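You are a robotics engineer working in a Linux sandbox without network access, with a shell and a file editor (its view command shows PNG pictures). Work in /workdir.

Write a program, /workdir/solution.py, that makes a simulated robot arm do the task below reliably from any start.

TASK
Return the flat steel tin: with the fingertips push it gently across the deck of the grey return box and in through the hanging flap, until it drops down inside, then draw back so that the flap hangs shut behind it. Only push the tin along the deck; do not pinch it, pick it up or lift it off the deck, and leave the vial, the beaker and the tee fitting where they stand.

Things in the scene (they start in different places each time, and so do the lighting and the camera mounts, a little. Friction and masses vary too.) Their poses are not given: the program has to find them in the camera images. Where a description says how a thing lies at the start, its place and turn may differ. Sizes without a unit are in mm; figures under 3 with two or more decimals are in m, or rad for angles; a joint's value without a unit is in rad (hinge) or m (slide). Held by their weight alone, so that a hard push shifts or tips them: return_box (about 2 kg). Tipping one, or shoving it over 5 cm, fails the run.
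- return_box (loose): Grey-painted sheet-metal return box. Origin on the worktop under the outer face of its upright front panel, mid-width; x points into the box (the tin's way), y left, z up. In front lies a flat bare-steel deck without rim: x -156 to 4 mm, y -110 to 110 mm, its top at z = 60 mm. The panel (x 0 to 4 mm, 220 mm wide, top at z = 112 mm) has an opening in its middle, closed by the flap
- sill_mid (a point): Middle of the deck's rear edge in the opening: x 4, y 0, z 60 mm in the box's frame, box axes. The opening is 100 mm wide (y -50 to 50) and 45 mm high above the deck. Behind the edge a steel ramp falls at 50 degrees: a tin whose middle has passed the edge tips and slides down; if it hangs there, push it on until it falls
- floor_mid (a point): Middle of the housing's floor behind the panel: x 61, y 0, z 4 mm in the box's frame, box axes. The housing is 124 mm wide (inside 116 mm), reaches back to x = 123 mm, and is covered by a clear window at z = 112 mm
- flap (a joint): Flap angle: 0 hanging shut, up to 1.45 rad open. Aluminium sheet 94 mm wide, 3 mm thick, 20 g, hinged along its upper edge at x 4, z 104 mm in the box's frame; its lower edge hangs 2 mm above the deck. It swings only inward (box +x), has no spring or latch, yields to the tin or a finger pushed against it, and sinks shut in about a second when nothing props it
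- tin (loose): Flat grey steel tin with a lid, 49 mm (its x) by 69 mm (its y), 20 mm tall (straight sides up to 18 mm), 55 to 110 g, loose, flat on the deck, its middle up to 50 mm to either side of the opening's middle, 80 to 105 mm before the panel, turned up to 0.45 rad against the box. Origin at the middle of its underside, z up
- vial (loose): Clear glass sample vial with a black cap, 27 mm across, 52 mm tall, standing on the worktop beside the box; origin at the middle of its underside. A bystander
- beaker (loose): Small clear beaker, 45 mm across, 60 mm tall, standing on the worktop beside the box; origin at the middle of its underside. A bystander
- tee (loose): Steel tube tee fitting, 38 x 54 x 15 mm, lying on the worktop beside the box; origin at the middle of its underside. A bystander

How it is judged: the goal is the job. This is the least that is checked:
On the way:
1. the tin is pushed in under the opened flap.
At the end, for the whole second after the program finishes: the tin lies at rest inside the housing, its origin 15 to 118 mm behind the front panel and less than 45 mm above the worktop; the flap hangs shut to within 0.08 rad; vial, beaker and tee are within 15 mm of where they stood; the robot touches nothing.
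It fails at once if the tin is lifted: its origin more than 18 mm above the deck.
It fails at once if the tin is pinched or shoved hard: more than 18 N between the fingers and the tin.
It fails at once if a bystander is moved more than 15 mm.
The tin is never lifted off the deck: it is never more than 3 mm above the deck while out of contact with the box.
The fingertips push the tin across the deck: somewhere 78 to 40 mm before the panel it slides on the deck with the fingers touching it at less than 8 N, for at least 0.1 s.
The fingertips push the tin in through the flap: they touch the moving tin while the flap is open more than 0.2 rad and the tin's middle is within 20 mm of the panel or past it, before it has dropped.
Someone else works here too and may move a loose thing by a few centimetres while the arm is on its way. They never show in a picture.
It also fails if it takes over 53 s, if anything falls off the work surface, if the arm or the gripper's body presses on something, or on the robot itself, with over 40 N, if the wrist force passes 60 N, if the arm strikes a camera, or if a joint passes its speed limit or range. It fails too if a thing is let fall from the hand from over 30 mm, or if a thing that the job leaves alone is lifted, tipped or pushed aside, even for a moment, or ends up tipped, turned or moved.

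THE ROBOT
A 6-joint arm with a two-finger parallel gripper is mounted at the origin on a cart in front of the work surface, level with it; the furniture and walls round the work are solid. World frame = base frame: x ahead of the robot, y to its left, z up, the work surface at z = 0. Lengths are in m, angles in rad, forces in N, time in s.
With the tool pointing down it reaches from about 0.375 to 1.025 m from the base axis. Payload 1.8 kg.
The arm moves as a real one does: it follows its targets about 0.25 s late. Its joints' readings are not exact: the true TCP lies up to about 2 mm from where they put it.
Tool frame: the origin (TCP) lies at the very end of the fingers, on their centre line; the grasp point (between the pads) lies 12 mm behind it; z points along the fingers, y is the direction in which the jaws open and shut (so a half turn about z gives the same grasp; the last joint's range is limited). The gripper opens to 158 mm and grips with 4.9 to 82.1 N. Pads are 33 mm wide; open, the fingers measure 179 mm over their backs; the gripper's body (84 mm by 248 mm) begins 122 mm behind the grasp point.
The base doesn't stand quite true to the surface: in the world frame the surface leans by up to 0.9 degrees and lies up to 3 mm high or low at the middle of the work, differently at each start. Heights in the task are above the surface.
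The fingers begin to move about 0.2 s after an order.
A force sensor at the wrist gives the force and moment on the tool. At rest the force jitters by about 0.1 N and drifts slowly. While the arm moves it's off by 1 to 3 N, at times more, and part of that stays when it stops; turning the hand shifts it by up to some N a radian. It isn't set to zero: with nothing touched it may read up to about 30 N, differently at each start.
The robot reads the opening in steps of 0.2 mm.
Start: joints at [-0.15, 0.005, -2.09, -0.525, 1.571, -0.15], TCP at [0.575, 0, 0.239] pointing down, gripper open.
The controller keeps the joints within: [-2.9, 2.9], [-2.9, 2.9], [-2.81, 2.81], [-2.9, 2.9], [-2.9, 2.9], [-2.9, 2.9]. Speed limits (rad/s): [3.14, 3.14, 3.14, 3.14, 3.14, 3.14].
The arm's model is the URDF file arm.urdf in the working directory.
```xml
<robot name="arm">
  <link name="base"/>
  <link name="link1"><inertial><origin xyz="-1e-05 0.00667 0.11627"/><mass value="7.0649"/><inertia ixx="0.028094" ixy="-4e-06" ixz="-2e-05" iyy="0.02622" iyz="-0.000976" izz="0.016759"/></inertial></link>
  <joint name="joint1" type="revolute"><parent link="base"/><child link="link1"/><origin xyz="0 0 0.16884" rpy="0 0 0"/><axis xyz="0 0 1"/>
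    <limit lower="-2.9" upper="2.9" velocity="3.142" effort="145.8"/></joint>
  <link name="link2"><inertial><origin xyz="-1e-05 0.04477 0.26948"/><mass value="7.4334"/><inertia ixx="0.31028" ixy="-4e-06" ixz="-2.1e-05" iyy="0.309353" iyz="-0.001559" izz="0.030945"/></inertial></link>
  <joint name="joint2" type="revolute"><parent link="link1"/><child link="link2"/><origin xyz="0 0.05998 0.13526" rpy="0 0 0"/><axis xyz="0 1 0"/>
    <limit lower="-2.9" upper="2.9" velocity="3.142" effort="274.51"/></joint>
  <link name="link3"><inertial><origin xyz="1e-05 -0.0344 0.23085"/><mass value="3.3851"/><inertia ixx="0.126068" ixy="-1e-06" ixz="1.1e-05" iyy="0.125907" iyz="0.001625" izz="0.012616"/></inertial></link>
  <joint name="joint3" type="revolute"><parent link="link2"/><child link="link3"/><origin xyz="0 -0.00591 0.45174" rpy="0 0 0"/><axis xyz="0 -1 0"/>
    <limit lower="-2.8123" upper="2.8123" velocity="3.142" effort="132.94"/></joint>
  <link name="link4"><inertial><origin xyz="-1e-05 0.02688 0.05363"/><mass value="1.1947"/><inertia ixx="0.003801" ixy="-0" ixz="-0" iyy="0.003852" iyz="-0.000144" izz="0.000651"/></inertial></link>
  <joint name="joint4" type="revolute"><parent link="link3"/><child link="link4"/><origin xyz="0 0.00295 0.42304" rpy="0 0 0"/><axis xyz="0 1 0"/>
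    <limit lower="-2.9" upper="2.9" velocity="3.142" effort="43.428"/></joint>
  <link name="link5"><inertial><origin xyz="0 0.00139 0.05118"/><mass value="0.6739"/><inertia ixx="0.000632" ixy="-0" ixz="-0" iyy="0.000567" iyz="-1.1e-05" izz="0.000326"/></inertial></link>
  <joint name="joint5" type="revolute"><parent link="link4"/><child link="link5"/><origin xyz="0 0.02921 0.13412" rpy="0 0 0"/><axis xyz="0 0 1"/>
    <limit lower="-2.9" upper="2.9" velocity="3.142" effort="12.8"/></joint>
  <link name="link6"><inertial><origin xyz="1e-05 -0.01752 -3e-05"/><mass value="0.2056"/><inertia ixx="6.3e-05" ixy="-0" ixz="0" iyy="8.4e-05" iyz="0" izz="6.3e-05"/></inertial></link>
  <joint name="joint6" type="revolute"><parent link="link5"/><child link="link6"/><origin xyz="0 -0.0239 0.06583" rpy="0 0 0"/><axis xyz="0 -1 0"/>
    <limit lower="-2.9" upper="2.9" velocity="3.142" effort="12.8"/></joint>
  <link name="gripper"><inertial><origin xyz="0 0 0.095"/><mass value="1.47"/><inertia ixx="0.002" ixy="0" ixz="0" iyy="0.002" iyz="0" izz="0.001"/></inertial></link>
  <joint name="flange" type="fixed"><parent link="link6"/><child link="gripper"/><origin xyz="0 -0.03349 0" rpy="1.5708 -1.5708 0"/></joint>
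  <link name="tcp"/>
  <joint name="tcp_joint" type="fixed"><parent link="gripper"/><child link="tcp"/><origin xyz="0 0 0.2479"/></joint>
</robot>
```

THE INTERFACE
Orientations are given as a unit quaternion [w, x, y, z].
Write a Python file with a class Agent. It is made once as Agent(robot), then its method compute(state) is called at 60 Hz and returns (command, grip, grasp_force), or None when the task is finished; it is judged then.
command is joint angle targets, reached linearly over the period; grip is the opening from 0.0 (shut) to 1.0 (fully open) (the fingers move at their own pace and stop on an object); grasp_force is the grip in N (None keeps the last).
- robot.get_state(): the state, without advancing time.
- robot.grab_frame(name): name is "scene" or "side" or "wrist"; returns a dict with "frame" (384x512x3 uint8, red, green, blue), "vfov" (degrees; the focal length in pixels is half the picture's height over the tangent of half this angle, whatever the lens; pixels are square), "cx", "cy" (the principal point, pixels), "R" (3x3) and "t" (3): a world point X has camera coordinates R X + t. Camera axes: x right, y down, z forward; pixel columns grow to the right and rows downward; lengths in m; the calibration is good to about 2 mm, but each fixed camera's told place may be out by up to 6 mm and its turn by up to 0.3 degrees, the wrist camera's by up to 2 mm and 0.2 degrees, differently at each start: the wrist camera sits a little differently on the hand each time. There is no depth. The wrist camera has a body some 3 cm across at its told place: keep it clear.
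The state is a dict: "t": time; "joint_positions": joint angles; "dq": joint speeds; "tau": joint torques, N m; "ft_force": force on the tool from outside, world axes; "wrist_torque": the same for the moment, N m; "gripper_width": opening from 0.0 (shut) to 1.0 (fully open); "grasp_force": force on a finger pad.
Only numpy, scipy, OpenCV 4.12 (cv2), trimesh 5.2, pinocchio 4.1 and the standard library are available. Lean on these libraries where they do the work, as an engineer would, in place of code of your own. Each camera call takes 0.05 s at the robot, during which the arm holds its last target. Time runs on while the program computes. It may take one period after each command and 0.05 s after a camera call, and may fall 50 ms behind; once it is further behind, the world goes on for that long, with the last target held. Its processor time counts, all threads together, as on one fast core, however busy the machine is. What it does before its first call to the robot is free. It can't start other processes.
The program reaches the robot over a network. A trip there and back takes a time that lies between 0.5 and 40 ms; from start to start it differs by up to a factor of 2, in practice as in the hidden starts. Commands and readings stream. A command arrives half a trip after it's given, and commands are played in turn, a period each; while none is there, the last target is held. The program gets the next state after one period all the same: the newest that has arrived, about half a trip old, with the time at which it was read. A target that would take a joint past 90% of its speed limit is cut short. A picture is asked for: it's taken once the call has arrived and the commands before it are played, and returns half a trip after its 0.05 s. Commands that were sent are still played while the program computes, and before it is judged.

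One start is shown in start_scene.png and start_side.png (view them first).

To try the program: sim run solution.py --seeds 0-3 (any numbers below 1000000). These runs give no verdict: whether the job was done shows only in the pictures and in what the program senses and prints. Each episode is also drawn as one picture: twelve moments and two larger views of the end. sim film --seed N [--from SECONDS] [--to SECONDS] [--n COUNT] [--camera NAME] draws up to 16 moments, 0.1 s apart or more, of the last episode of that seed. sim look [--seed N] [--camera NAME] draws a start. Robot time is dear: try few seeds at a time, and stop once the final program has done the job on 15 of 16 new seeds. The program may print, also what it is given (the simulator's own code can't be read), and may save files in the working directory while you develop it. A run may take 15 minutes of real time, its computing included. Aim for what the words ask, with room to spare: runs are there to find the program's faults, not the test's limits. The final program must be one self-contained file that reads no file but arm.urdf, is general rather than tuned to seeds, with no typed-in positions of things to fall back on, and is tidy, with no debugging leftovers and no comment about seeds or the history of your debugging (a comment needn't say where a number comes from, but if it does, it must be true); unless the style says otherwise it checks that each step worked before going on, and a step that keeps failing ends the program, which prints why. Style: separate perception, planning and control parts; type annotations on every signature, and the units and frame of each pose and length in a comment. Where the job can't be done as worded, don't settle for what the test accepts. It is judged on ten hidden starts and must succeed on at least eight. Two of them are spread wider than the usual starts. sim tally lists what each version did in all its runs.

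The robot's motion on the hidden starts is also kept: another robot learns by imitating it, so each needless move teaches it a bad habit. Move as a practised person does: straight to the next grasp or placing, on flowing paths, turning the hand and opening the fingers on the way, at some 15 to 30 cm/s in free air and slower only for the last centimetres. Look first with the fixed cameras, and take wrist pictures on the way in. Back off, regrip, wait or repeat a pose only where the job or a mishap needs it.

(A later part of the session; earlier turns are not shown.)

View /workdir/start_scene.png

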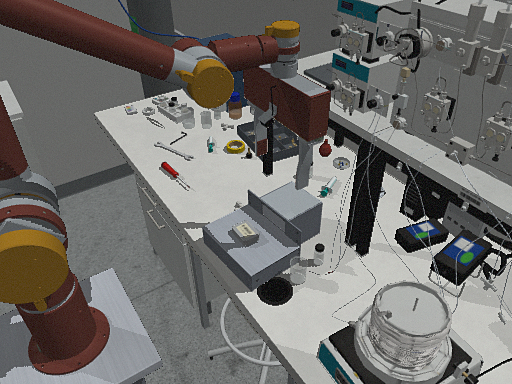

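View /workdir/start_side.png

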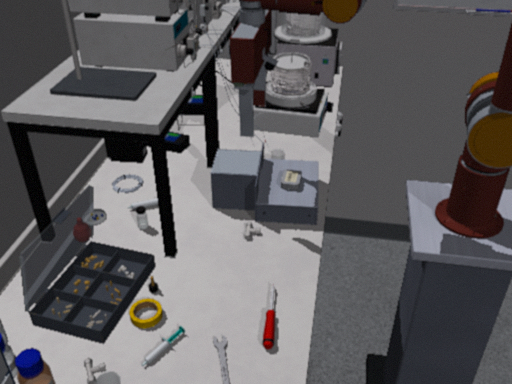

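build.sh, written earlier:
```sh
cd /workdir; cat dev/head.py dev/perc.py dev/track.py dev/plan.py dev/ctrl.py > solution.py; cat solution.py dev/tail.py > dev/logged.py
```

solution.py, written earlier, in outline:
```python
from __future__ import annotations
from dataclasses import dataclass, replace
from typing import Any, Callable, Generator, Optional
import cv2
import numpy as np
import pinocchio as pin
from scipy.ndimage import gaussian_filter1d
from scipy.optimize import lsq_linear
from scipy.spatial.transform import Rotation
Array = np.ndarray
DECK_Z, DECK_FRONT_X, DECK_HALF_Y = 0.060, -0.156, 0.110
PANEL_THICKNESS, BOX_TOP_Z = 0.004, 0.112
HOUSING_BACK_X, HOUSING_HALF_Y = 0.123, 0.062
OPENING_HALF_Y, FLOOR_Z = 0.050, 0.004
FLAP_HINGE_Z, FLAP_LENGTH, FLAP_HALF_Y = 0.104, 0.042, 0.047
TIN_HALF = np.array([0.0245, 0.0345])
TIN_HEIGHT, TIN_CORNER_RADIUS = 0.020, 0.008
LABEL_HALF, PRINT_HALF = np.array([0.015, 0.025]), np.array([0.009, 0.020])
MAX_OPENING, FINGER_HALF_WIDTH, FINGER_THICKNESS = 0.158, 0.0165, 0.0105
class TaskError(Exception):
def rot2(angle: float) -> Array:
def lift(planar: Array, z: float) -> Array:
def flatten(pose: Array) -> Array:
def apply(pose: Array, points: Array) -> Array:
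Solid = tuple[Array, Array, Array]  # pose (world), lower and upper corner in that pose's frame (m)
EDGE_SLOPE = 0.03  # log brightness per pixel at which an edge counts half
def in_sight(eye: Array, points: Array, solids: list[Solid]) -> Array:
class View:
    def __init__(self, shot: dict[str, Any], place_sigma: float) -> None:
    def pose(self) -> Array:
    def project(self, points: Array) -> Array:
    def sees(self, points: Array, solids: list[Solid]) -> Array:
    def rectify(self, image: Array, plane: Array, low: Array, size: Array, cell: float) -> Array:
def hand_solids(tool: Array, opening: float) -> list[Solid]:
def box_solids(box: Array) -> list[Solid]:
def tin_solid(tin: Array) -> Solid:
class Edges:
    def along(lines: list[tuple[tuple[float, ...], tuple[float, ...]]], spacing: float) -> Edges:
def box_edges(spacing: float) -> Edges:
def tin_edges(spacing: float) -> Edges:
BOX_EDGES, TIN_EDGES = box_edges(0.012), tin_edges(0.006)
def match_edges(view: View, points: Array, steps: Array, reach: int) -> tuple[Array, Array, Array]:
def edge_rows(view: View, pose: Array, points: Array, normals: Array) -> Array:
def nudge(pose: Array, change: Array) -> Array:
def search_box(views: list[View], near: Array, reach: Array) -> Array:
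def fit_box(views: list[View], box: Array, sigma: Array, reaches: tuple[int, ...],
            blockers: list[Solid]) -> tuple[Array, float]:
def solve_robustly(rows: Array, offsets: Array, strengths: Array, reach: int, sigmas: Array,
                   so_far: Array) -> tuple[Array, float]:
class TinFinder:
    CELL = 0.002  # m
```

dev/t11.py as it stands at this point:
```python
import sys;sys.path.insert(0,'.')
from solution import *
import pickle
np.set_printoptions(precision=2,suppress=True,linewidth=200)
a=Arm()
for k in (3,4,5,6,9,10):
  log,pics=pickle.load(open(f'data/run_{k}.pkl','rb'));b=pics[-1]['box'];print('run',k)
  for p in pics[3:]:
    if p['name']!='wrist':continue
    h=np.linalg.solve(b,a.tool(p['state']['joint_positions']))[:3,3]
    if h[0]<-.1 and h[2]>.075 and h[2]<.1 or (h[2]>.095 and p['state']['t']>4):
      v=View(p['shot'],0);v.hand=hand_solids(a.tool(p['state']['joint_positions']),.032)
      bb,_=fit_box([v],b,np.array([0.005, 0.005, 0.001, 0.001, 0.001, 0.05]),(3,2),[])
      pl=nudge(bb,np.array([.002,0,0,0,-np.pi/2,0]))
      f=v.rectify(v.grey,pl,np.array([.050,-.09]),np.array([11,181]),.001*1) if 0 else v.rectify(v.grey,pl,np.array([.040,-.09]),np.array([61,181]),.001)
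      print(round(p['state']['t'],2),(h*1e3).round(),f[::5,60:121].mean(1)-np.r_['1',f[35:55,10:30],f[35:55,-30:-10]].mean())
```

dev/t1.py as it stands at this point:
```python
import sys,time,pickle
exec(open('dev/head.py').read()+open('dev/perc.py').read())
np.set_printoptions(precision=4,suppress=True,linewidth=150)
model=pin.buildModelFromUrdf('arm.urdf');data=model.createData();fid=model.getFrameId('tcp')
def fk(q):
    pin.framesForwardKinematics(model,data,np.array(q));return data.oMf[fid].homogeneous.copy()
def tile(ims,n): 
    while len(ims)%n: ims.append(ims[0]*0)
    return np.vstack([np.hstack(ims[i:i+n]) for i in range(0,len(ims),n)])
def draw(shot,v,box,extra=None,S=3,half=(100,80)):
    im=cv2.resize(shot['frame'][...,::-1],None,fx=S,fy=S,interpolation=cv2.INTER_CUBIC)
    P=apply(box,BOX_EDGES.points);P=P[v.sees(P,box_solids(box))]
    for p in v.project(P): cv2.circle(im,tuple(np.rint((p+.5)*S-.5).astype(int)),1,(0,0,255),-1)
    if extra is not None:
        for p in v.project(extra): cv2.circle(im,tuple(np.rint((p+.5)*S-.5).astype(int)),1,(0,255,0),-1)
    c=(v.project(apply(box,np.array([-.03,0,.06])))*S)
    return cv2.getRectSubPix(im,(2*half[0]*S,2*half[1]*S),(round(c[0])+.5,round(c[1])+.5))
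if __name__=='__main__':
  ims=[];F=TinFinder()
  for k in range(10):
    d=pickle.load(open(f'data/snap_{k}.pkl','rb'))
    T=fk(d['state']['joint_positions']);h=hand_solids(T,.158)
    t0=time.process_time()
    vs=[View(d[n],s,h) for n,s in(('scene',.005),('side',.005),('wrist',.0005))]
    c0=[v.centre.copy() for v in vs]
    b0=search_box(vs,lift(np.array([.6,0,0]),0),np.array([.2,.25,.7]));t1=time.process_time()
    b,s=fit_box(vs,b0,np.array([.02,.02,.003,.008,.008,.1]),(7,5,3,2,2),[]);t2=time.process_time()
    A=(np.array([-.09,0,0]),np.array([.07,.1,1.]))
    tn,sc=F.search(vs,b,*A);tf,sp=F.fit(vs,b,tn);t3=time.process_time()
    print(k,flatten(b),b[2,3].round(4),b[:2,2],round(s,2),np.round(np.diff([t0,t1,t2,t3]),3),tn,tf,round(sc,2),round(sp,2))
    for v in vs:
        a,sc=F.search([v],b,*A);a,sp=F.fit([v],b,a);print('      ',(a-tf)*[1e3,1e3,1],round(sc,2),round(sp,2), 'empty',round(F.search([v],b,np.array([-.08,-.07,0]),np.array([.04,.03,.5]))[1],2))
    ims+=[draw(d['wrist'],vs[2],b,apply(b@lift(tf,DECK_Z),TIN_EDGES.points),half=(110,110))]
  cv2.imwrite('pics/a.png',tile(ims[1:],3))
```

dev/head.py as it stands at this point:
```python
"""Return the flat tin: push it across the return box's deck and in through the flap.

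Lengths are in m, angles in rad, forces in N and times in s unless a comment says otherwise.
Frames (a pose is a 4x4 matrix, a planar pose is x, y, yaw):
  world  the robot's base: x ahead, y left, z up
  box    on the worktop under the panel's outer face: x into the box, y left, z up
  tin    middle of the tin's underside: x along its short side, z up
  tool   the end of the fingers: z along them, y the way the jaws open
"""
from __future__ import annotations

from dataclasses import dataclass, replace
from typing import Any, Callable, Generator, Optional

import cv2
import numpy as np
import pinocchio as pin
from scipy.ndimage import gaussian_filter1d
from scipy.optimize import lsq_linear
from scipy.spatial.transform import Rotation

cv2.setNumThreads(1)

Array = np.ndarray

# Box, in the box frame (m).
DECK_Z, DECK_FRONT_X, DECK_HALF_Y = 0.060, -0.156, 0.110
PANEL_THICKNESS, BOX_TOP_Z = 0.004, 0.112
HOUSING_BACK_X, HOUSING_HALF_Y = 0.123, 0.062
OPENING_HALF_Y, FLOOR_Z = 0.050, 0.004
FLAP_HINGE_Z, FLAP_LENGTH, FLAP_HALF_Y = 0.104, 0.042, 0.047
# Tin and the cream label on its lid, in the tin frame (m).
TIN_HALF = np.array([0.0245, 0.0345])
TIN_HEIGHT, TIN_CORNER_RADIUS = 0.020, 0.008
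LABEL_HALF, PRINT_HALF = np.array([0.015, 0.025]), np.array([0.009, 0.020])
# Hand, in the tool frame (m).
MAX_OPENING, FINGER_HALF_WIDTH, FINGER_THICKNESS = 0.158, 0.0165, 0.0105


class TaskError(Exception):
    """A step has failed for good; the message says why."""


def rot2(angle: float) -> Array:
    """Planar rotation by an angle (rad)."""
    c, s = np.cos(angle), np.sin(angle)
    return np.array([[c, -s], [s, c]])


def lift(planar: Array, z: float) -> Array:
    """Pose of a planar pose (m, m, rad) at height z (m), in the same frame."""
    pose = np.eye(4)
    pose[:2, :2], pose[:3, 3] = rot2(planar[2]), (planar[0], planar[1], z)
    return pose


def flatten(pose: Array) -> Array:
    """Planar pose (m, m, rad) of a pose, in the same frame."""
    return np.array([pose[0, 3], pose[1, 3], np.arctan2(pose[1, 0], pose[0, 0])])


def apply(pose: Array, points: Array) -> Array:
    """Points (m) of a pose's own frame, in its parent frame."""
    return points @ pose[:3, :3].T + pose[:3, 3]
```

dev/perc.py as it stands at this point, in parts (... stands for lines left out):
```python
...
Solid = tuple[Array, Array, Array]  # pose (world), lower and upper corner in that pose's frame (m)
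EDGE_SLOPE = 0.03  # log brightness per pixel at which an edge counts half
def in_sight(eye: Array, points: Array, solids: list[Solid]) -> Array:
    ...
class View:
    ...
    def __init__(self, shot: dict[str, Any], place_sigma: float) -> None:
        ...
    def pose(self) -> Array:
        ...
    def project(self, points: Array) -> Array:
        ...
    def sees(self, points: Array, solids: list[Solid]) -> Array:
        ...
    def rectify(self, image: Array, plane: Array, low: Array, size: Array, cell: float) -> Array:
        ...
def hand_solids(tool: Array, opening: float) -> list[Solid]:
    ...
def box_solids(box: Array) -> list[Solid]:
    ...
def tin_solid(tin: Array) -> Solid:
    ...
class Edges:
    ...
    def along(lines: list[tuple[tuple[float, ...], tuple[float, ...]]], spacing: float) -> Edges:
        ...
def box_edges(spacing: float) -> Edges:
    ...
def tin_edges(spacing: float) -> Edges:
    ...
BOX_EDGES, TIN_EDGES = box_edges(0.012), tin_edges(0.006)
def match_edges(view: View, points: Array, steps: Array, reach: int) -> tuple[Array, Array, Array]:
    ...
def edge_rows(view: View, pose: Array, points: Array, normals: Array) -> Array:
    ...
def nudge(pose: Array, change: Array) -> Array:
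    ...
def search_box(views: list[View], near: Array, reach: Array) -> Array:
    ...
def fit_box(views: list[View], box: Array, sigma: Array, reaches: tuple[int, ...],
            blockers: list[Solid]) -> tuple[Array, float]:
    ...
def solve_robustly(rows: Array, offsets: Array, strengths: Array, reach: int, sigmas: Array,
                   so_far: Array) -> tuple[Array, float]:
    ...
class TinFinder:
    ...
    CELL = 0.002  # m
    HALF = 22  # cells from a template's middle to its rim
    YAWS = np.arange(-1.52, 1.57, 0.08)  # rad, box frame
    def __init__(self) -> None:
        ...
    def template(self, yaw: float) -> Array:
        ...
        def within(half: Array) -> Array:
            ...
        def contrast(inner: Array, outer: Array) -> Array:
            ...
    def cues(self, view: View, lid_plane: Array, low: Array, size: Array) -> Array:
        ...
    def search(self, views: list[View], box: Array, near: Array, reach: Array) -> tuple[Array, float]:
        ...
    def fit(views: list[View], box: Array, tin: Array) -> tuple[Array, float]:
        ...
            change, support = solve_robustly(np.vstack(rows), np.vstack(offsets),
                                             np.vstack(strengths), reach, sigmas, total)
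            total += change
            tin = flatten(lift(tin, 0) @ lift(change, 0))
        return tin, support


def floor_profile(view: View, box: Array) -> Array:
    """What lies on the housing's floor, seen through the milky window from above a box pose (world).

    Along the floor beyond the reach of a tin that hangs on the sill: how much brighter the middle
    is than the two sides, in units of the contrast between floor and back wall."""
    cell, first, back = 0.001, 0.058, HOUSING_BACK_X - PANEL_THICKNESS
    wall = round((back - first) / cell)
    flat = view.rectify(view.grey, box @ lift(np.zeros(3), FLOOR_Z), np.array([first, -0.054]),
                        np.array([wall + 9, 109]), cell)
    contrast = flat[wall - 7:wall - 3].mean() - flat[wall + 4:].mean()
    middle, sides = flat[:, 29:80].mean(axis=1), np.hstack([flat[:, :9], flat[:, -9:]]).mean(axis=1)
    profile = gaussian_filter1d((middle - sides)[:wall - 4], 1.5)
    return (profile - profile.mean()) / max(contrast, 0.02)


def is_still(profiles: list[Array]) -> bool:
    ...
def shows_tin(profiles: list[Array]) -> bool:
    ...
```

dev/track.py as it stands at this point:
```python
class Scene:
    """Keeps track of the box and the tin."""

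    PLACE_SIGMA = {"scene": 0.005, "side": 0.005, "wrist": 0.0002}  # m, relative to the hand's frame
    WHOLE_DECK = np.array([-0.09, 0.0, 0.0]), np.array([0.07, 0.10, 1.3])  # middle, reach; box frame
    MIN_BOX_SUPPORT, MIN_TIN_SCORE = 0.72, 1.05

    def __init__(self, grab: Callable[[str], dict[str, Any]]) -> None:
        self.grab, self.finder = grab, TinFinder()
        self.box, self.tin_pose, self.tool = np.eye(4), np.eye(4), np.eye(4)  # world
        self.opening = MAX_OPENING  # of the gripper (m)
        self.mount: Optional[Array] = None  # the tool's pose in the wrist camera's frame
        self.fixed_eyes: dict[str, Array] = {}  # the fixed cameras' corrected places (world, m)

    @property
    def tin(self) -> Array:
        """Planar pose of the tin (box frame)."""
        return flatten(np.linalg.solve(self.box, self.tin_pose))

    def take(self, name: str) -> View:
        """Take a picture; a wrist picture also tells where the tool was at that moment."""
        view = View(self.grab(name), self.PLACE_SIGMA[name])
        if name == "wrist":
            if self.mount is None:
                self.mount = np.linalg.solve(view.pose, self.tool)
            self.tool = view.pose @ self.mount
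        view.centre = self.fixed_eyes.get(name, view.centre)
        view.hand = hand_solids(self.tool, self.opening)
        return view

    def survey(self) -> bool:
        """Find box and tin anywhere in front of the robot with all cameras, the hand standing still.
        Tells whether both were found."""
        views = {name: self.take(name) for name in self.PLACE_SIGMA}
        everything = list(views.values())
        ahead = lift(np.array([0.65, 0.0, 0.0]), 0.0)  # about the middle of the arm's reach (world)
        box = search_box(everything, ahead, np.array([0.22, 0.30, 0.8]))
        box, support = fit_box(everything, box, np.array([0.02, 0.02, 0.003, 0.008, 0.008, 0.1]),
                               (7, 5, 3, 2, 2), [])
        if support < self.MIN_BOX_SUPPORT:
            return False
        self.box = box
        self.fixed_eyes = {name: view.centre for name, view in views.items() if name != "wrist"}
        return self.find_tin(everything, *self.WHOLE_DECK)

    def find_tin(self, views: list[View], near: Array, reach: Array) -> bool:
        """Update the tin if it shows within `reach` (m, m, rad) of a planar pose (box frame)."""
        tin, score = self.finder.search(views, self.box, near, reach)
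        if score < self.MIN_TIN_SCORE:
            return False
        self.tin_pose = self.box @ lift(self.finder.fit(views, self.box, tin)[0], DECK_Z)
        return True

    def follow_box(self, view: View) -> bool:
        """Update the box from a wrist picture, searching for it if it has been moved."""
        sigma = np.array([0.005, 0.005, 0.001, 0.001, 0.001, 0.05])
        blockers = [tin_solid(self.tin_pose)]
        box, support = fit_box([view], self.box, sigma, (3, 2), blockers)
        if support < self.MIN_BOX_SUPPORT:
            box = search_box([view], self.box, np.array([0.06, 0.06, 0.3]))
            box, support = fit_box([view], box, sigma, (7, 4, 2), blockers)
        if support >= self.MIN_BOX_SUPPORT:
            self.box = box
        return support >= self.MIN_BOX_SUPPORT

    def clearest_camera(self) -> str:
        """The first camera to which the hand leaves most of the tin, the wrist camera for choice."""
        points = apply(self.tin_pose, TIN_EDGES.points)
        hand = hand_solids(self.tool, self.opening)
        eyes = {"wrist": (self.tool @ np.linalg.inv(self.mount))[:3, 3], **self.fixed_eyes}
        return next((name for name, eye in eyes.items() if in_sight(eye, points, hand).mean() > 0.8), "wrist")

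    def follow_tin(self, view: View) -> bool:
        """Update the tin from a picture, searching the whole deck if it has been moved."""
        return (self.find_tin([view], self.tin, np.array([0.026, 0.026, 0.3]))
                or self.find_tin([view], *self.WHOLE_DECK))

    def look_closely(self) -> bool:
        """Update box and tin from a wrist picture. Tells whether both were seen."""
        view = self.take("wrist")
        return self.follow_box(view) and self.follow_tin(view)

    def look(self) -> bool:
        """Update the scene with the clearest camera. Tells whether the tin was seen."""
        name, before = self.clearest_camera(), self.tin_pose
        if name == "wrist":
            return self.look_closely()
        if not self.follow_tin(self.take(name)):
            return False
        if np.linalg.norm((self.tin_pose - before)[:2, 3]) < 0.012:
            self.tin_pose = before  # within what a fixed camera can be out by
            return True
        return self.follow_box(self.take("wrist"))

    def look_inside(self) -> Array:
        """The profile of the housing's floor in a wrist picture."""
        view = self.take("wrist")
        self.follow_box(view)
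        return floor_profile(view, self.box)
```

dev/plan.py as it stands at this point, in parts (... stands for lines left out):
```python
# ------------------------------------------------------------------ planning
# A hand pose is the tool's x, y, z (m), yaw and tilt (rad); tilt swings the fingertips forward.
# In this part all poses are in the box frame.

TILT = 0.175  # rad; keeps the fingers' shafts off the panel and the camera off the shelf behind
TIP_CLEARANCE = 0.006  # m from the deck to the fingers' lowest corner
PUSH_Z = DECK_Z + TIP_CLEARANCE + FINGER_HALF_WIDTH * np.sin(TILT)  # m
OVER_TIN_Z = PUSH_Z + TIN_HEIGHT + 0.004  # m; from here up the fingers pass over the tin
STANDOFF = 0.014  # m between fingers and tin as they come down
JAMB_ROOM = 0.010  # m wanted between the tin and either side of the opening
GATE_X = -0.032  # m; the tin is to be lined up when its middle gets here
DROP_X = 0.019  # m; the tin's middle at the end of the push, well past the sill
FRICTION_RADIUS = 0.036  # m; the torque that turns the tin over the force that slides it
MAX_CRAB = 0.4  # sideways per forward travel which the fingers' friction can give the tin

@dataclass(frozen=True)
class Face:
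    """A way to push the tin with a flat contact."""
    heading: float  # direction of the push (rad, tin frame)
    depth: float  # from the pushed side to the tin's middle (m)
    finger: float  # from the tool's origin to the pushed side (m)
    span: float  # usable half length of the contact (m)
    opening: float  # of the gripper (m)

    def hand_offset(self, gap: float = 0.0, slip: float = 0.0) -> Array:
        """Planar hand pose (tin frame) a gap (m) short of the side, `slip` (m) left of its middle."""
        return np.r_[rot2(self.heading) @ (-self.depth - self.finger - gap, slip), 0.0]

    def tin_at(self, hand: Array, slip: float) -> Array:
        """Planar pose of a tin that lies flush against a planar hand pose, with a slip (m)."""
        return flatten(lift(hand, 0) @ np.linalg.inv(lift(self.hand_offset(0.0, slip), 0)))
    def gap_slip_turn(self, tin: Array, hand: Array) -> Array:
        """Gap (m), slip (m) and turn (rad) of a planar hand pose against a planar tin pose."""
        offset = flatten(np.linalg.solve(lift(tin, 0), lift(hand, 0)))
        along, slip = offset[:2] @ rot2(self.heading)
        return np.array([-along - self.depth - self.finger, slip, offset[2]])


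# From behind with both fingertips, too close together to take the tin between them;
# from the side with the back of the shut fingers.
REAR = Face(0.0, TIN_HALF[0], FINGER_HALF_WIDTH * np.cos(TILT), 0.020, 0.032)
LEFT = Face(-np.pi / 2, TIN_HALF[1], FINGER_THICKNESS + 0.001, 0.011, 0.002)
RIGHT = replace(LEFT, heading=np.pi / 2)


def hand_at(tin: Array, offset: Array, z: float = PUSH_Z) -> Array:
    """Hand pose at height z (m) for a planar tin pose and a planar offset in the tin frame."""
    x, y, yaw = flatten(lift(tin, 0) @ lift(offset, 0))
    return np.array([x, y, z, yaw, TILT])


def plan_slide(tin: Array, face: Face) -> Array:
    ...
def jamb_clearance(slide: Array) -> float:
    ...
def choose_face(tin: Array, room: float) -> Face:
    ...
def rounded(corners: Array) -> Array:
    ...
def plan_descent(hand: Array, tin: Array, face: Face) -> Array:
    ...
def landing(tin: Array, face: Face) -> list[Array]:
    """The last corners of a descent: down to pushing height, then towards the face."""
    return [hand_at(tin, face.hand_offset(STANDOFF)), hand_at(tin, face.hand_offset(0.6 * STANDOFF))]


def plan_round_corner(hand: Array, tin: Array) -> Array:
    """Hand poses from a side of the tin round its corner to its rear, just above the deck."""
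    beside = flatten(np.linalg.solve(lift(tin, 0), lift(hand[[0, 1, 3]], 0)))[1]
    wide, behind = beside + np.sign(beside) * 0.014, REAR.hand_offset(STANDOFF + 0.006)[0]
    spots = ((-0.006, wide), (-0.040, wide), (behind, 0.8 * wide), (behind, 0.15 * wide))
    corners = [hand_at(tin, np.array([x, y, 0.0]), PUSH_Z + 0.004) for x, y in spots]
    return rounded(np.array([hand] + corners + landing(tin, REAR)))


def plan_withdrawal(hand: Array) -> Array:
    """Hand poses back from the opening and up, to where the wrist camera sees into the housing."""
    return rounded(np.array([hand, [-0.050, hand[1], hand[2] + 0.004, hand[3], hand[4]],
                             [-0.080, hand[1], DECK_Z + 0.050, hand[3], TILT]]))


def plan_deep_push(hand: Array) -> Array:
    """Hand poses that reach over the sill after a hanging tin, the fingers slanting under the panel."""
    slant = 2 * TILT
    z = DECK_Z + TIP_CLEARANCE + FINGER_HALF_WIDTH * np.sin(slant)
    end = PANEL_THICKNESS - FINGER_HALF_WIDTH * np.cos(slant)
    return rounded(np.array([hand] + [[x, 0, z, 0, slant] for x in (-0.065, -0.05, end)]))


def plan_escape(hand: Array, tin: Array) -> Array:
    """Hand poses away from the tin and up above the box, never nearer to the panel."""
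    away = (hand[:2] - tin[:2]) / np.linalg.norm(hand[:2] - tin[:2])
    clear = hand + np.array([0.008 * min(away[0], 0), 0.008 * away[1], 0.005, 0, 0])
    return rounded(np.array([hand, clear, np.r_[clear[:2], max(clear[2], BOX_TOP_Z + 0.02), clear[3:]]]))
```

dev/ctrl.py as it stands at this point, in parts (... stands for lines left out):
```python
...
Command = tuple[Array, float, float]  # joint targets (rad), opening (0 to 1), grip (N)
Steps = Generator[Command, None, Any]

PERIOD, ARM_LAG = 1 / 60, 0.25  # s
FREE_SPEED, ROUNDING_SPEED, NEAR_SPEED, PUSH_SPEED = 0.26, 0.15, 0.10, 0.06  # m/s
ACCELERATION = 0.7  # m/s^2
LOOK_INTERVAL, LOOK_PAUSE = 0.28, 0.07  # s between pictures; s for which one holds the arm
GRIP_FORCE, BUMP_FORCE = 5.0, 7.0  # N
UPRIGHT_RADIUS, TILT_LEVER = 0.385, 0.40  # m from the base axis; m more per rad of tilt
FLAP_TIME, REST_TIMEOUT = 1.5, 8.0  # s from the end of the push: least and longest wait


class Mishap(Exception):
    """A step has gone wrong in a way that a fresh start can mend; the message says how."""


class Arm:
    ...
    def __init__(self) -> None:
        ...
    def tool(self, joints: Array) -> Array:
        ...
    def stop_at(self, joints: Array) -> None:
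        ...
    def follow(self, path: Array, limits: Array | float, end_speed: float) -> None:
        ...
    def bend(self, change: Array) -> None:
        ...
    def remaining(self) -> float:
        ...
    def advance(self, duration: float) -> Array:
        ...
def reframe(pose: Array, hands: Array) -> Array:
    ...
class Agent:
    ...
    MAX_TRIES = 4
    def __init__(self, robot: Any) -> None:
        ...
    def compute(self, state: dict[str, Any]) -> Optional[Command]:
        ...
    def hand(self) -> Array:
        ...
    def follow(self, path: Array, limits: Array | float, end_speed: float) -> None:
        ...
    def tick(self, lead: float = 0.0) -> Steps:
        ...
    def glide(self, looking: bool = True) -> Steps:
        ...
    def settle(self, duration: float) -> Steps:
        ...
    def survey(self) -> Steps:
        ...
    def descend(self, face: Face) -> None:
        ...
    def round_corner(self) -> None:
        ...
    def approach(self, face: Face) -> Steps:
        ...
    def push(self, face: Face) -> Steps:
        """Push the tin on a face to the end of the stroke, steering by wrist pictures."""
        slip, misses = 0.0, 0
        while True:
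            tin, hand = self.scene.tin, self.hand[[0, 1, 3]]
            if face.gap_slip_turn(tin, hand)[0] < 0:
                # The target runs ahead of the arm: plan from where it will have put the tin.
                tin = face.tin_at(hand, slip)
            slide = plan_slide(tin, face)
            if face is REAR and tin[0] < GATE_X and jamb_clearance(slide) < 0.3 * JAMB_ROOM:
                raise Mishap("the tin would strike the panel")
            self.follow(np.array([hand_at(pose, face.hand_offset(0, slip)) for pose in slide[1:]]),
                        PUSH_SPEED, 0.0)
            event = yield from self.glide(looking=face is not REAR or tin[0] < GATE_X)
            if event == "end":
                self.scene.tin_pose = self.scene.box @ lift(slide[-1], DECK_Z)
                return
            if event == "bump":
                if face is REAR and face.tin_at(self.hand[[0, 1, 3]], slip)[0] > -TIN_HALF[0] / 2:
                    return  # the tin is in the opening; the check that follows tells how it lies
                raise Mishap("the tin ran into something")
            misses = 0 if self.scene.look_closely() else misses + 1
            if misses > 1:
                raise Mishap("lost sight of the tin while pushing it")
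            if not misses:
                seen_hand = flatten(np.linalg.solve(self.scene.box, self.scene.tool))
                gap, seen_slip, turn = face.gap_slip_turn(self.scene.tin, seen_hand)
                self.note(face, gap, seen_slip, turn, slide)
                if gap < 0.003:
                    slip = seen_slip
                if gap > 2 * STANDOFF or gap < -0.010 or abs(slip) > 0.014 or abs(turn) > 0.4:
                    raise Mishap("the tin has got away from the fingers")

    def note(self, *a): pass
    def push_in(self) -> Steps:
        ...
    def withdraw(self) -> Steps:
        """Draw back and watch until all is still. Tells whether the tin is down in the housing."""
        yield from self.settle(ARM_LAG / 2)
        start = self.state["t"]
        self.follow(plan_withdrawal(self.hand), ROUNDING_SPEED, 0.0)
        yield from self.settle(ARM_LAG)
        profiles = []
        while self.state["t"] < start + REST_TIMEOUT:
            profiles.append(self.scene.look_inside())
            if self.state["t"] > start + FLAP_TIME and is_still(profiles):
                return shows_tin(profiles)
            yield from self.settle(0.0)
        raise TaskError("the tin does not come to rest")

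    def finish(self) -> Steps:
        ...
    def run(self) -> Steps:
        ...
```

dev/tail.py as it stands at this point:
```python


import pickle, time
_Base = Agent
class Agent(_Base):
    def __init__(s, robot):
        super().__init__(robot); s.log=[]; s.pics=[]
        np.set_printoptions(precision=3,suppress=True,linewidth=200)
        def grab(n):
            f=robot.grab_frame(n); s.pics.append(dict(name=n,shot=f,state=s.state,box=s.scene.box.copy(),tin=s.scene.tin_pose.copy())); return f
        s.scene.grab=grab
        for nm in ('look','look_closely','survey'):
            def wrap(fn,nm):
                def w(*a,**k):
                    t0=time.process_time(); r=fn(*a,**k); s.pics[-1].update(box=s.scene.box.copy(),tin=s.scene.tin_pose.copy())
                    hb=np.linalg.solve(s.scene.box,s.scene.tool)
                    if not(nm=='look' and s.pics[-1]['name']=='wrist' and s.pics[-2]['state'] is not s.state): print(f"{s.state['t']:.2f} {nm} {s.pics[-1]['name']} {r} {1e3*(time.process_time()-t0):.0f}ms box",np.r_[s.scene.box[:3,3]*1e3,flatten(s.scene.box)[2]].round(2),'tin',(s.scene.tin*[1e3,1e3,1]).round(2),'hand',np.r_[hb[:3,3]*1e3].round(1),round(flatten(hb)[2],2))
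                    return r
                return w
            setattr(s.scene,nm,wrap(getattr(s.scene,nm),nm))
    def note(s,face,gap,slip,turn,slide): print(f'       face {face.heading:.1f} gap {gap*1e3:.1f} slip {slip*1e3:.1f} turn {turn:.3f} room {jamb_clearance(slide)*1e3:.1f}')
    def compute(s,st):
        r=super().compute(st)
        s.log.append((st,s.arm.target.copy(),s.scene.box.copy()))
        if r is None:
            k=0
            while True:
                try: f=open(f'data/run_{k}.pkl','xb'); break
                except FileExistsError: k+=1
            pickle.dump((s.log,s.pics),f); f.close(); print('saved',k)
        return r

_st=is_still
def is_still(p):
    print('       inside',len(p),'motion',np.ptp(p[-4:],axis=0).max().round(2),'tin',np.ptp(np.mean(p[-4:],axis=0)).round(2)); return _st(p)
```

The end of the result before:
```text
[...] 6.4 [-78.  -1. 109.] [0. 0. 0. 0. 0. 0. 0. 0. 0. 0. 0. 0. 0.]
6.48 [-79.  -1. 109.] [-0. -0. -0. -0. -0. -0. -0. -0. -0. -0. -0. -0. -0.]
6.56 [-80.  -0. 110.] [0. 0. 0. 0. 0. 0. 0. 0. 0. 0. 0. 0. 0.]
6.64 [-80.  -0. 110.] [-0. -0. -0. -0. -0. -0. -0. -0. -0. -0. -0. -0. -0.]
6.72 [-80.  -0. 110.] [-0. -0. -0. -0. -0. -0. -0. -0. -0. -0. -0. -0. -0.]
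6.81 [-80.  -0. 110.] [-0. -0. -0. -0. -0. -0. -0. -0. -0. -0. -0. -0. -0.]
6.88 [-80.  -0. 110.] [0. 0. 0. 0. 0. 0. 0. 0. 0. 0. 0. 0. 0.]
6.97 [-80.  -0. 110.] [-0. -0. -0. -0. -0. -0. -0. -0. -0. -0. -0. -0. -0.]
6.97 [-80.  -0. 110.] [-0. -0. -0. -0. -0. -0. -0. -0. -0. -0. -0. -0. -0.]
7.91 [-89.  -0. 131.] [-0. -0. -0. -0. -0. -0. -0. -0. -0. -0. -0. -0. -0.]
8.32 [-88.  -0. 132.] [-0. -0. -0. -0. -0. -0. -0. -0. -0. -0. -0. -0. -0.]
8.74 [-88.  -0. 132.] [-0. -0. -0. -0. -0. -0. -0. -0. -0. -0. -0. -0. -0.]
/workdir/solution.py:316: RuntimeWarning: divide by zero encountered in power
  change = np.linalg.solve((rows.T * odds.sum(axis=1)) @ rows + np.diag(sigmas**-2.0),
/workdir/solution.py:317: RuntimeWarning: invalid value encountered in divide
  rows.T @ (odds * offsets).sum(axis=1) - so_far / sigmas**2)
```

```bash
cd /workdir; sed -i "s/View(p\['shot'\],0)/View(p['shot'],2e-4)/" dev/t11.py; python dev/t11.py
```

```text
run 3
1.51 [-132.   20.   98.] [1.06 1.06 1.07 1.06 1.05 0.45 0.42 0.39 0.4  0.42 0.39 0.38 0.35]
4.42 [-68.   3.  99.] [1.1  1.09 1.08 1.07 1.06 0.91 0.56 0.4  0.39 0.41 0.39 0.12 0.24]
4.53 [-74.   3. 106.] [1.1  1.08 1.07 1.07 1.07 0.75 0.46 0.38 0.38 0.4  0.4  0.21 0.16]
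4.64 [-77.   1. 108.] [1.08 1.08 1.06 1.06 1.06 0.72 0.42 0.37 0.38 0.39 0.4  0.23 0.14]
4.75 [-79.   0. 109.] [ 1.08  1.08  1.07  1.06  1.03  0.73  0.41  0.37  0.39  0.4   0.4   0.33 -0.12]
4.86 [-80.  -1. 110.] [ 1.09  1.09  1.07  1.06  1.08  0.64  0.42  0.38  0.4   0.4   0.41  0.28 -0.12]
4.97 [-80.  -1. 110.] [ 1.09  1.08  1.08  1.07  1.06  0.66  0.42  0.38  0.4   0.4   0.41  0.4  -0.08]
5.07 [-80.  -1. 110.] [1.09 1.08 1.07 1.08 1.   0.65 0.39 0.37 0.4  0.4  0.4  0.35 0.05]
5.17 [-80.  -1. 110.] [1.1  1.08 1.07 1.08 1.   0.65 0.38 0.38 0.41 0.41 0.4  0.35 0.04]
5.27 [-80.  -1. 110.] [1.09 1.08 1.07 1.07 0.99 0.63 0.38 0.39 0.4  0.39 0.4  0.34 0.04]
run 4
1.78 [-147.    6.  100.] [1.11 1.14 1.1  1.1  0.92 0.27 0.31 0.29 0.28 0.29 0.27 0.28 0.23]
2.09 [-145.    7.   77.] [1.1  1.13 1.1  1.09 0.9  0.28 0.31 0.29 0.29 0.3  0.27 0.28 0.27]
5.12 [-68.   5.  99.] [1.16 1.16 1.16 1.14 0.93 0.59 0.27 0.25 0.28 0.3  0.22 0.06 0.56]
5.23 [-74.   5. 105.] [1.14 1.15 1.16 1.09 0.85 0.44 0.29 0.26 0.29 0.29 0.29 0.07 0.28]
5.33 [-77.   4. 108.] [1.14 1.15 1.15 1.15 0.91 0.51 0.25 0.27 0.29 0.28 0.29 0.09 0.22]
5.43 [-79.   3. 109.] [1.14 1.15 1.15 1.1  0.86 0.33 0.29 0.28 0.28 0.29 0.29 0.11 0.23]
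5.53 [-79.   2. 110.] [1.14 1.14 1.15 1.12 0.89 0.44 0.28 0.28 0.29 0.29 0.28 0.13 0.11]
5.63 [-80.   2. 110.] [1.14 1.14 1.15 1.09 0.86 0.31 0.29 0.29 0.29 0.29 0.29 0.13 0.29]
5.73 [-80.   2. 110.] [1.14 1.14 1.15 1.07 0.83 0.5  0.28 0.28 0.28 0.29 0.29 0.07 0.23]
5.83 [-80.   1. 110.] [1.14 1.14 1.15 1.07 0.84 0.5  0.28 0.28 0.28 0.28 0.29 0.07 0.2 ]
5.93 [-80.   2. 110.] [1.14 1.14 1.15 1.08 0.84 0.51 0.28 0.28 0.28 0.29 0.28 0.07 0.21]
6.03 [-80.   2. 110.] [1.14 1.14 1.15 1.08 0.84 0.5  0.29 0.28 0.29 0.29 0.3  0.09 0.22]
run 5
6.43 [-67.  -1.  98.] [0.99 1.   1.02 0.97 0.83 0.49 0.24 0.22 0.34 0.34 0.35 0.04 0.34]
6.53 [-73.  -1. 105.] [0.98 0.99 1.01 0.98 0.84 0.44 0.25 0.27 0.33 0.33 0.33 0.18 0.12]
6.63 [-76.  -1. 108.] [0.99 0.99 1.   1.03 0.82 0.45 0.29 0.33 0.33 0.33 0.34 0.21 0.11]
6.74 [-78.  -0. 109.] [0.99 0.99 1.   1.02 0.76 0.4  0.29 0.32 0.33 0.33 0.33 0.18 0.14]
6.84 [-79.  -0. 109.] [0.99 0.99 1.   1.02 0.76 0.44 0.3  0.33 0.33 0.33 0.33 0.18 0.12]
6.94 [-80.   0. 110.] [ 0.98  0.98  1.    0.98  0.8   0.36  0.33  0.33  0.33  0.33  0.34  0.24 -0.08]
7.04 [-80.   0. 110.] [ 0.98  0.99  1.    0.99  0.83  0.4   0.33  0.32  0.33  0.33  0.32  0.32 -0.  ]
7.15 [-80.   0. 110.] [0.98 0.99 1.   0.98 0.82 0.41 0.34 0.32 0.33 0.33 0.33 0.3  0.02]
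7.25 [-80.   0. 110.] [0.98 0.98 1.   0.98 0.82 0.42 0.33 0.33 0.33 0.33 0.32 0.29 0.03]
7.35 [-80.   0. 110.] [0.99 0.99 1.   0.98 0.81 0.39 0.33 0.33 0.33 0.33 0.33 0.3  0.02]
7.35 [-80.   0. 110.] [0.98 0.99 1.   0.98 0.82 0.39 0.33 0.33 0.33 0.33 0.33 0.31 0.01]
run 6
6.51 [-68.   1.  99.] [0.45 0.44 0.44 0.44 0.45 0.42 0.28 0.18 0.16 0.15 0.14 0.01 0.18]
6.61 [-73.   2. 105.] [0.44 0.44 0.43 0.43 0.45 0.41 0.22 0.14 0.14 0.14 0.14 0.03 0.11]
6.71 [-76.   1. 108.] [0.43 0.43 0.43 0.42 0.45 0.32 0.19 0.13 0.13 0.14 0.15 0.05 0.07]
6.81 [-78.   1. 109.] [0.44 0.44 0.43 0.43 0.44 0.35 0.15 0.14 0.14 0.14 0.15 0.1  0.06]
6.92 [-79.   0. 110.] [0.44 0.43 0.43 0.43 0.43 0.36 0.15 0.14 0.14 0.14 0.15 0.1  0.05]
7.03 [-80.  -0. 110.] [ 0.44  0.43  0.43  0.42  0.45  0.3   0.16  0.14  0.14  0.14  0.15  0.08 -0.06]
7.13 [-80.  -0. 110.] [ 0.44  0.43  0.42  0.42  0.46  0.25  0.16  0.14  0.14  0.14  0.16  0.06 -0.1 ]
7.23 [-80.  -0. 110.] [ 0.44  0.43  0.43  0.43  0.46  0.26  0.17  0.14  0.14  0.14  0.16  0.11 -0.1 ]
7.33 [-80.  -0. 110.] [ 0.44  0.43  0.43  0.43  0.47  0.26  0.16  0.15  0.14  0.15  0.16  0.11 -0.1 ]
7.43 [-80.  -0. 110.] [ 0.44  0.44  0.43  0.43  0.46  0.26  0.16  0.15  0.15  0.15  0.17  0.05 -0.1 ]
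7.43 [-80.  -0. 110.] [ 0.44  0.44  0.43  0.43  0.46  0.28  0.16  0.15  0.15  0.15  0.16  0.07 -0.09]
run 9
1.51 [-132.   20.   97.] [1.06 1.06 1.07 1.06 1.06 0.46 0.42 0.39 0.4  0.42 0.39 0.38 0.34]
4.31 [-78.   0. 109.] [1.19 1.27 1.3  1.3  1.3  1.29 1.17 0.94 0.78 0.77 0.81 0.63 0.19]
4.38 [-79.  -0. 109.] [1.18 1.27 1.3  1.3  1.3  1.29 1.21 0.9  0.79 0.75 0.81 0.71 0.18]
4.46 [-80.  -1. 109.] [ 1.19  1.26  1.3   1.31  1.31  1.3   1.21  0.98  0.79  0.77  0.82  0.73 -0.  ]
4.53 [-80.  -1. 109.] [ 1.19  1.25  1.3   1.31  1.3   1.3   1.22  0.92  0.79  0.75  0.82  0.82 -0.15]
4.61 [-80.  -1. 110.] [ 1.19  1.25  1.3   1.31  1.31  1.3   1.24  0.92  0.8   0.73  0.81  0.89 -0.07]
4.68 [-80.  -1. 110.] [1.19 1.26 1.3  1.3  1.3  1.3  1.24 0.88 0.79 0.73 0.81 0.82 0.03]
4.77 [-80.  -1. 110.] [1.19 1.26 1.31 1.31 1.31 1.3  1.24 0.89 0.8  0.73 0.83 0.8  0.05]
4.85 [-80.  -1. 110.] [1.19 1.25 1.29 1.3  1.3  1.29 1.23 0.88 0.78 0.72 0.82 0.82 0.02]
4.93 [-80.  -1. 110.] [1.18 1.25 1.3  1.3  1.3  1.29 1.23 0.89 0.79 0.72 0.81 0.84 0.  ]
4.93 [-80.  -1. 110.] [1.18 1.25 1.29 1.3  1.3  1.29 1.23 0.89 0.79 0.73 0.8  0.83 0.02]
7.93 [-81.   2. 106.] [ 1.09  1.09  1.08  1.07  1.04  0.87  0.6   0.51  0.38  0.39  0.4   0.31 -0.16]
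8.02 [-81.   1. 107.] [ 1.08  1.09  1.08  1.07  1.07  0.82  0.55  0.42  0.38  0.4   0.4   0.4  -0.06]
8.09 [-81.   1. 108.] [ 1.08  1.08  1.07  1.06  1.04  0.78  0.31  0.38  0.38  0.39  0.4   0.27 -0.08]
8.17 [-81.   1. 109.] [1.1  1.09 1.07 1.07 1.08 0.94 0.41 0.38 0.39 0.41 0.41 0.28 0.13]
8.24 [-81.   1. 109.] [ 1.09  1.09  1.08  1.07  1.08  0.79  0.47  0.38  0.39  0.4   0.4   0.38 -0.07]
8.32 [-81.   1. 109.] [ 1.09  1.09  1.07  1.06  1.07  0.72  0.43  0.39  0.39  0.41  0.41  0.3  -0.13]
8.39 [-80.   0. 110.] [ 1.08  1.09  1.07  1.06  1.06  0.74  0.38  0.37  0.4   0.42  0.41  0.27 -0.  ]
run 10
6.32 [-77.  -2. 109.] [1.2  1.2  1.2  1.2  1.19 1.07 0.82 0.54 0.24 0.13 0.19 0.07 0.14]
6.4 [-78.  -1. 109.] [ 1.19  1.19  1.19  1.19  1.17  1.09  0.82  0.53  0.14  0.14  0.19  0.08 -0.06]
6.48 [-79.  -1. 109.] [1.18 1.2  1.2  1.19 1.19 1.07 0.84 0.53 0.22 0.11 0.17 0.07 0.09]
6.56 [-80.  -0. 110.] [ 1.18  1.19  1.19  1.19  1.17  1.1   0.84  0.54  0.15  0.12  0.17  0.12 -0.09]
6.64 [-80.  -0. 110.] [ 1.18  1.19  1.19  1.19  1.18  1.12  0.83  0.57  0.18  0.12  0.18  0.13 -0.04]
6.72 [-80.  -0. 110.] [1.18 1.19 1.19 1.19 1.18 1.12 0.83 0.57 0.16 0.13 0.18 0.14 0.01]
6.81 [-80.  -0. 110.] [1.18 1.19 1.19 1.19 1.18 1.11 0.84 0.56 0.16 0.12 0.18 0.15 0.03]
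6.88 [-80.  -0. 110.] [1.18 1.19 1.19 1.19 1.18 1.12 0.84 0.58 0.17 0.12 0.19 0.14 0.04]
6.97 [-80.  -0. 110.] [1.18 1.19 1.2  1.19 1.18 1.12 0.84 0.57 0.18 0.13 0.19 0.15 0.02]
6.97 [-80.  -0. 110.] [1.18 1.19 1.2  1.19 1.18 1.12 0.84 0.58 0.17 0.12 0.19 0.16 0.03]
7.91 [-89.  -0. 131.] [ 1.14  1.18  1.19  1.19  1.18  1.13  0.89  0.59  0.16  0.14  0.19  0.17 -0.  ]
8.32 [-88.  -0. 132.] [1.13 1.18 1.19 1.19 1.18 1.12 0.92 0.59 0.27 0.12 0.17 0.13 0.03]
8.74 [-88.  -0. 132.] [1.13 1.18 1.19 1.19 1.19 1.12 0.92 0.6  0.28 0.12 0.18 0.14 0.06]
```

```bash
cd /workdir; python - <<'E'
def cut(s,a,b,new):
    i=s.index(a); j=s.index(b,i) if b else len(s); return s[:i]+new+s[j:]
def rep(s,a,b):
    assert a in s,a; return s.replace(a,b)
h=open('dev/head.py').read()
h=rep(h,"FLAP_HINGE_Z, FLAP_LENGTH, FLAP_HALF_Y = 0.104, 0.042, 0.047\n","")
open('dev/head.py','w').write(h)
s=open('dev/perc.py').read()
s=cut(s,'def floor_profile',None,'''class HousingWatch:
    """Judges from a series of wrist pictures, taken from above the deck, how things stand inside."""

    WINDOW = 5  # pictures

    def __init__(self) -> None:
        self.profiles: list[Array] = []
        self.contrast, self.flap_shut = 1.0, False

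    def add(self, view: View, box: Array) -> None:
        """Take in a picture of the box at a pose (world)."""
        # Through the milky window: how much brighter the floor's middle is than its sides,
        # from beyond a tin that hangs on the sill to the back wall.
        cell, first = 0.001, 0.057  # m; box x (m)
        wall = round((HOUSING_BACK_X - PANEL_THICKNESS - first) / cell)
        floor = view.rectify(view.grey, box @ lift(np.zeros(3), FLOOR_Z), np.array([first, -0.054]),
                             np.array([wall + 9, 109]), cell)
        self.contrast = max(floor[wall - 7:wall - 3].mean() - floor[wall + 4:].mean(), 0.02)
        middle = floor[:wall - 4, 29:80].mean(axis=1)
        sides = np.hstack([floor[:wall - 4, :9], floor[:wall - 4, -9:]]).mean(axis=1)
        profile = gaussian_filter1d(middle, 1.5) - gaussian_filter1d(sides, 3)
        self.profiles = self.profiles[1 - self.WINDOW:] + [profile - profile.mean()]
        # A shut flap fills the opening with one tone; under an open one the sill or the tin shows.
        upright = nudge(box, np.array([PANEL_THICKNESS / 2, 0, 0, 0, -np.pi / 2, 0]))
        flap = view.rectify(view.grey, upright, np.array([DECK_Z + 0.015, -0.03]), np.array([14, 61]), cell)
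        self.flap_shut = bool(np.ptp(np.median(flap, axis=1)) < 0.12)

    @property
    def still(self) -> bool:
        """Whether the latest pictures agree, so that nothing rocks on the floor."""
        return len(self.profiles) == self.WINDOW and np.ptp(self.profiles, axis=0).max() < 0.009

    @property
    def shows_tin(self) -> bool:
        """Whether the floor is more uneven than a bare one, against its contrast to the wall."""
        return np.ptp(np.mean(self.profiles, axis=0)) > 0.25 * self.contrast


''')
open('dev/perc.py','w').write(s)
s=open('dev/track.py').read()
s=cut(s,'    def look_inside',None,'''    def look_inside(self, watch: HousingWatch) -> None:
        """Add a wrist picture to a watch on the housing."""
        view = self.take("wrist")
        self.follow_box(view)
        watch.add(view, self.box)


''')
s=rep(s,"np.array([-0.09, 0.0, 0.0]), np.array([0.07, 0.10, 1.3])","np.array([-0.086, 0.0, 0.0]), np.array([0.074, 0.10, 1.3])")
open('dev/track.py','w').write(s)
s=open('dev/plan.py').read()
s=rep(s,"TILT = 0.175","TILT = 0.14");s=rep(s,"TIP_CLEARANCE = 0.006","TIP_CLEARANCE = 0.0055");s=rep(s,"STANDOFF = 0.014","STANDOFF = 0.018")
s=rep(s,"    opening: float  # of the gripper (m)\n","    opening: float  # of the gripper (m)\n    z: float  # height of the tool's origin (m, box frame)\n")
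s=rep(s,"0.020, 0.032)","0.020, 0.032, PUSH_Z)");s=rep(s,"0.011, 0.002)","0.011, 0.002, PUSH_Z + 0.002)")
s=rep(s,"# from the side with the back of the shut fingers.","# from the side with the back of the shut fingers, a little higher as they may overhang the beaker.")
s=rep(s,"z: float = PUSH_Z) -> Array","z: float) -> Array")
s=rep(s,"    return [hand_at(tin, face.hand_offset(STANDOFF)), hand_at(tin, face.hand_offset(0.6 * STANDOFF))]","    return [hand_at(tin, face.hand_offset(gap), face.z) for gap in (STANDOFF, 0.6 * STANDOFF)]")
s=rep(s,"REAR.hand_offset(STANDOFF + 0.006)","REAR.hand_offset(STANDOFF + 0.002)")
s=cut(s,'def plan_deep_push','def plan_escape','''def plan_deep_push(hand: Array) -> Array:
    """Hand poses that follow a hanging tin to the sill. Once it must have tipped, the fingers
    slant further, so as to reach in under the panel."""
    slant = 0.35
    end = [PANEL_THICKNESS - FINGER_HALF_WIDTH * np.cos(slant), 0,
           DECK_Z + TIP_CLEARANCE + FINGER_HALF_WIDTH * np.sin(slant), 0, slant]
    return rounded(np.array([hand] + [[x, 0, PUSH_Z, 0, TILT] for x in (-0.08, -0.07, -0.03, -0.024)] + [end]))


''')
open('dev/plan.py','w').write(s)
s=open('dev/ctrl.py').read()
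s=rep(s,"hand_at(pose, face.hand_offset(0, slip)) for","hand_at(pose, face.hand_offset(0, slip), face.z) for")
s=cut(s,'        profiles = []','    def run','''        watch = HousingWatch()
        while self.state["t"] < start + REST_TIMEOUT:
            self.scene.look_inside(watch)
            if self.state["t"] > start + FLAP_TIME and watch.still:
                if watch.flap_shut or not watch.shows_tin:
                    return watch.shows_tin
            yield from self.settle(PERIOD)
        if not watch.shows_tin:
            return False
        raise TaskError("the tin is in the housing, but "
                        + ("it is not seen to rest" if watch.flap_shut else "the flap is not seen shut"))

    def finish(self) -> Steps:
        """Draw back and make sure that the tin has fallen, pushing it on if it hangs."""
        if (yield from self.withdraw()):
            return
        if self.scene.look_closely() and self.scene.tin[0] < -TIN_HALF[0] / 2:
            raise Mishap("the tin is still on the deck")
        print("The tin does not show in the housing; pushing on.")
        self.follow(plan_deep_push(self.hand), PUSH_SPEED, 0.0)
        yield from self.glide(looking=False)
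        if not (yield from self.withdraw()):
            raise TaskError("the tin does not show in the housing even after a second push")

''')
s=rep(s,"FLAP_TIME, REST_TIMEOUT = 1.5, 8.0","FLAP_TIME, REST_TIMEOUT = 1.4, 5.0")
open('dev/ctrl.py','w').write(s)
s=open('dev/tail.py').read()
s=s[:s.index('_st=is_still')]+'''_add=HousingWatch.add
def add(w,v,b):
    _add(w,v,b); print('       inside motion',np.ptp(w.profiles,axis=0).max().round(4),'tin',(np.ptp(np.mean(w.profiles,axis=0))/w.contrast).round(2),'contrast',round(float(w.contrast),3),'flap',w.flap_shut)
HousingWatch.add=add
'''
s=s.replace("pickle.dump((s.log,s.pics),f); f.close(); print('saved',k)","pickle.dump((s.log,s.pics),f); f.close(); print('saved',k,'t',st['t'])")
open('dev/tail.py','w').write(s)
E
sh dev/build.sh; cat > dev/t12.py <<'E'
import sys;sys.path.insert(0,'.')
from solution import *
import pickle
a=Arm()
for k in (3,4,5,6,7,8,9,10):
  log,pics=pickle.load(open(f'data/run_{k}.pkl','rb'));b=pics[-1]['box'];w=HousingWatch();o=[]
  for p in pics[3:]:
    h=np.linalg.solve(b,a.tool(p['state']['joint_positions']))[:3,3]
    if p['name']=='wrist' and .104<h[2]<.12 and p['state']['t']>4:
      v=View(p['shot'],2e-4);v.hand=hand_solids(a.tool(p['state']['joint_positions']),.032)
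      b,_=fit_box([v],b,np.array([0.005, 0.005, 0.001, 0.001, 0.001, 0.05]),(3,2),[]);w.add(v,b)
      o.append(f"{np.ptp(w.profiles,axis=0).max()*1e3:.0f}/{np.ptp(np.mean(w.profiles,axis=0))/w.contrast:.2f}/{int(w.flap_shut)}")
  print(k,*o)
E
python dev/t12.py; (cat dev/logged.py; echo "DROP_X=0.002") > dev/short.py; sim run dev/short.py --seeds 0 | grep -vE "look|face"
```

```text
3 0/0.45/1 4/0.43/1 8/0.43/1 8/0.42/1 9/0.42/1 6/0.42/1 5/0.43/1 5/0.42/1
4 0/0.45/1 3/0.43/1 4/0.44/1 4/0.43/1 4/0.42/1 4/0.42/1 4/0.42/1 4/0.42/1 4/0.42/1
5 0/0.58/1 28/0.57/1 28/0.59/1 28/0.60/1 28/0.59/1 28/0.64/1 25/0.68/1 14/0.73/1 21/0.74/1 12/0.72/1
6 0/0.71/1 77/0.81/1 84/0.79/1 85/0.78/1 85/0.80/1 85/0.84/1 64/0.84/1 64/0.86/1 41/0.89/1 41/0.88/1
7 0/0.66/1 24/0.61/1 24/0.61/1 27/0.63/1 27/0.64/1 27/0.65/1 16/0.75/1 22/0.73/1 13/0.74/1 13/0.71/1 13/0.72/1 9/0.72/1 5/0.73/1 4/0.75/1 5/0.68/1 5/0.71/1 4/0.70/1 4/0.72/1 4/0.73/1 3/0.74/1 3/0.76/1 4/0.74/1 4/0.75/1 4/0.75/1 4/0.73/1 4/0.71/1 4/0.70/1 4/0.69/1 4/0.70/1
8 0/0.71/1 77/0.80/1 81/0.78/1 82/0.78/1 82/0.80/1 82/0.85/1 67/0.82/1 54/0.86/1 41/0.87/1 41/0.86/1 29/0.87/1 24/0.86/1 11/0.86/1 6/0.87/1 6/0.86/1 5/0.88/1 4/0.88/1 4/0.87/1 5/0.87/1 5/0.86/1 5/0.86/1 5/0.86/1 5/0.86/1 4/0.86/1 5/0.86/1 5/0.87/1 4/0.86/1 5/0.87/1 5/0.86/1
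9 0/0.04/0 3/0.04/0 4/0.05/0 4/0.05/0 4/0.05/0 4/0.05/0 4/0.05/0 4/0.05/0 6/0.05/0 6/0.05/0 51/0.09/0 51/0.17/1 50/0.25/1 50/0.32/1 8/0.40/1 8/0.40/1 5/0.41/1
10 0/0.18/0 2/0.17/0 4/0.17/0 4/0.16/0 5/0.17/0 5/0.17/0 5/0.18/0 5/0.19/0 7/0.18/0 7/0.18/0
seed 0: ran (12.07 s, 0.23 s of it while the program computed)
  peaks (forces smoothed over 0.04 s; joint_speed as a share of its limit): {'wrist_N': 3.31, 'joint_speed': 0.41}
  printed:
    0.00 survey wrist True 264ms box [556.9   44.38   1.2   -0.24] tin [-84.68  41.38   0.21] hand [ 20.2 -38.2 228.7] 0.24
           inside motion 0.0 tin 0.19 contrast 0.049 flap False
           inside motion 0.003 tin 0.21 contrast 0.048 flap False
           inside motion 0.0035 tin 0.2 contrast 0.048 flap False
           inside motion 0.0035 tin 0.2 contrast 0.048 flap False
           inside motion 0.0035 tin 0.2 contrast 0.048 flap False
           inside motion 0.0041 tin 0.2 contrast 0.047 flap False
           inside motion 0.0037 tin 0.2 contrast 0.047 flap False
    The tin does not show in the housing; pushing on.
           inside motion 0.0 tin 0.45 contrast 0.046 flap True
           inside motion 0.0032 tin 0.44 contrast 0.047 flap True
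           inside motion 0.0038 tin 0.44 contrast 0.047 flap True
           inside motion 0.0059 tin 0.45 contrast 0.046 flap True
           inside motion 0.0059 tin 0.44 contrast 0.047 flap True
    Done: the tin lies in the housing and the hand has drawn back.
    saved 11 t 10.7
seed 0 drawn, picture: /workdir/pics/film_23_0.png
1 run
```

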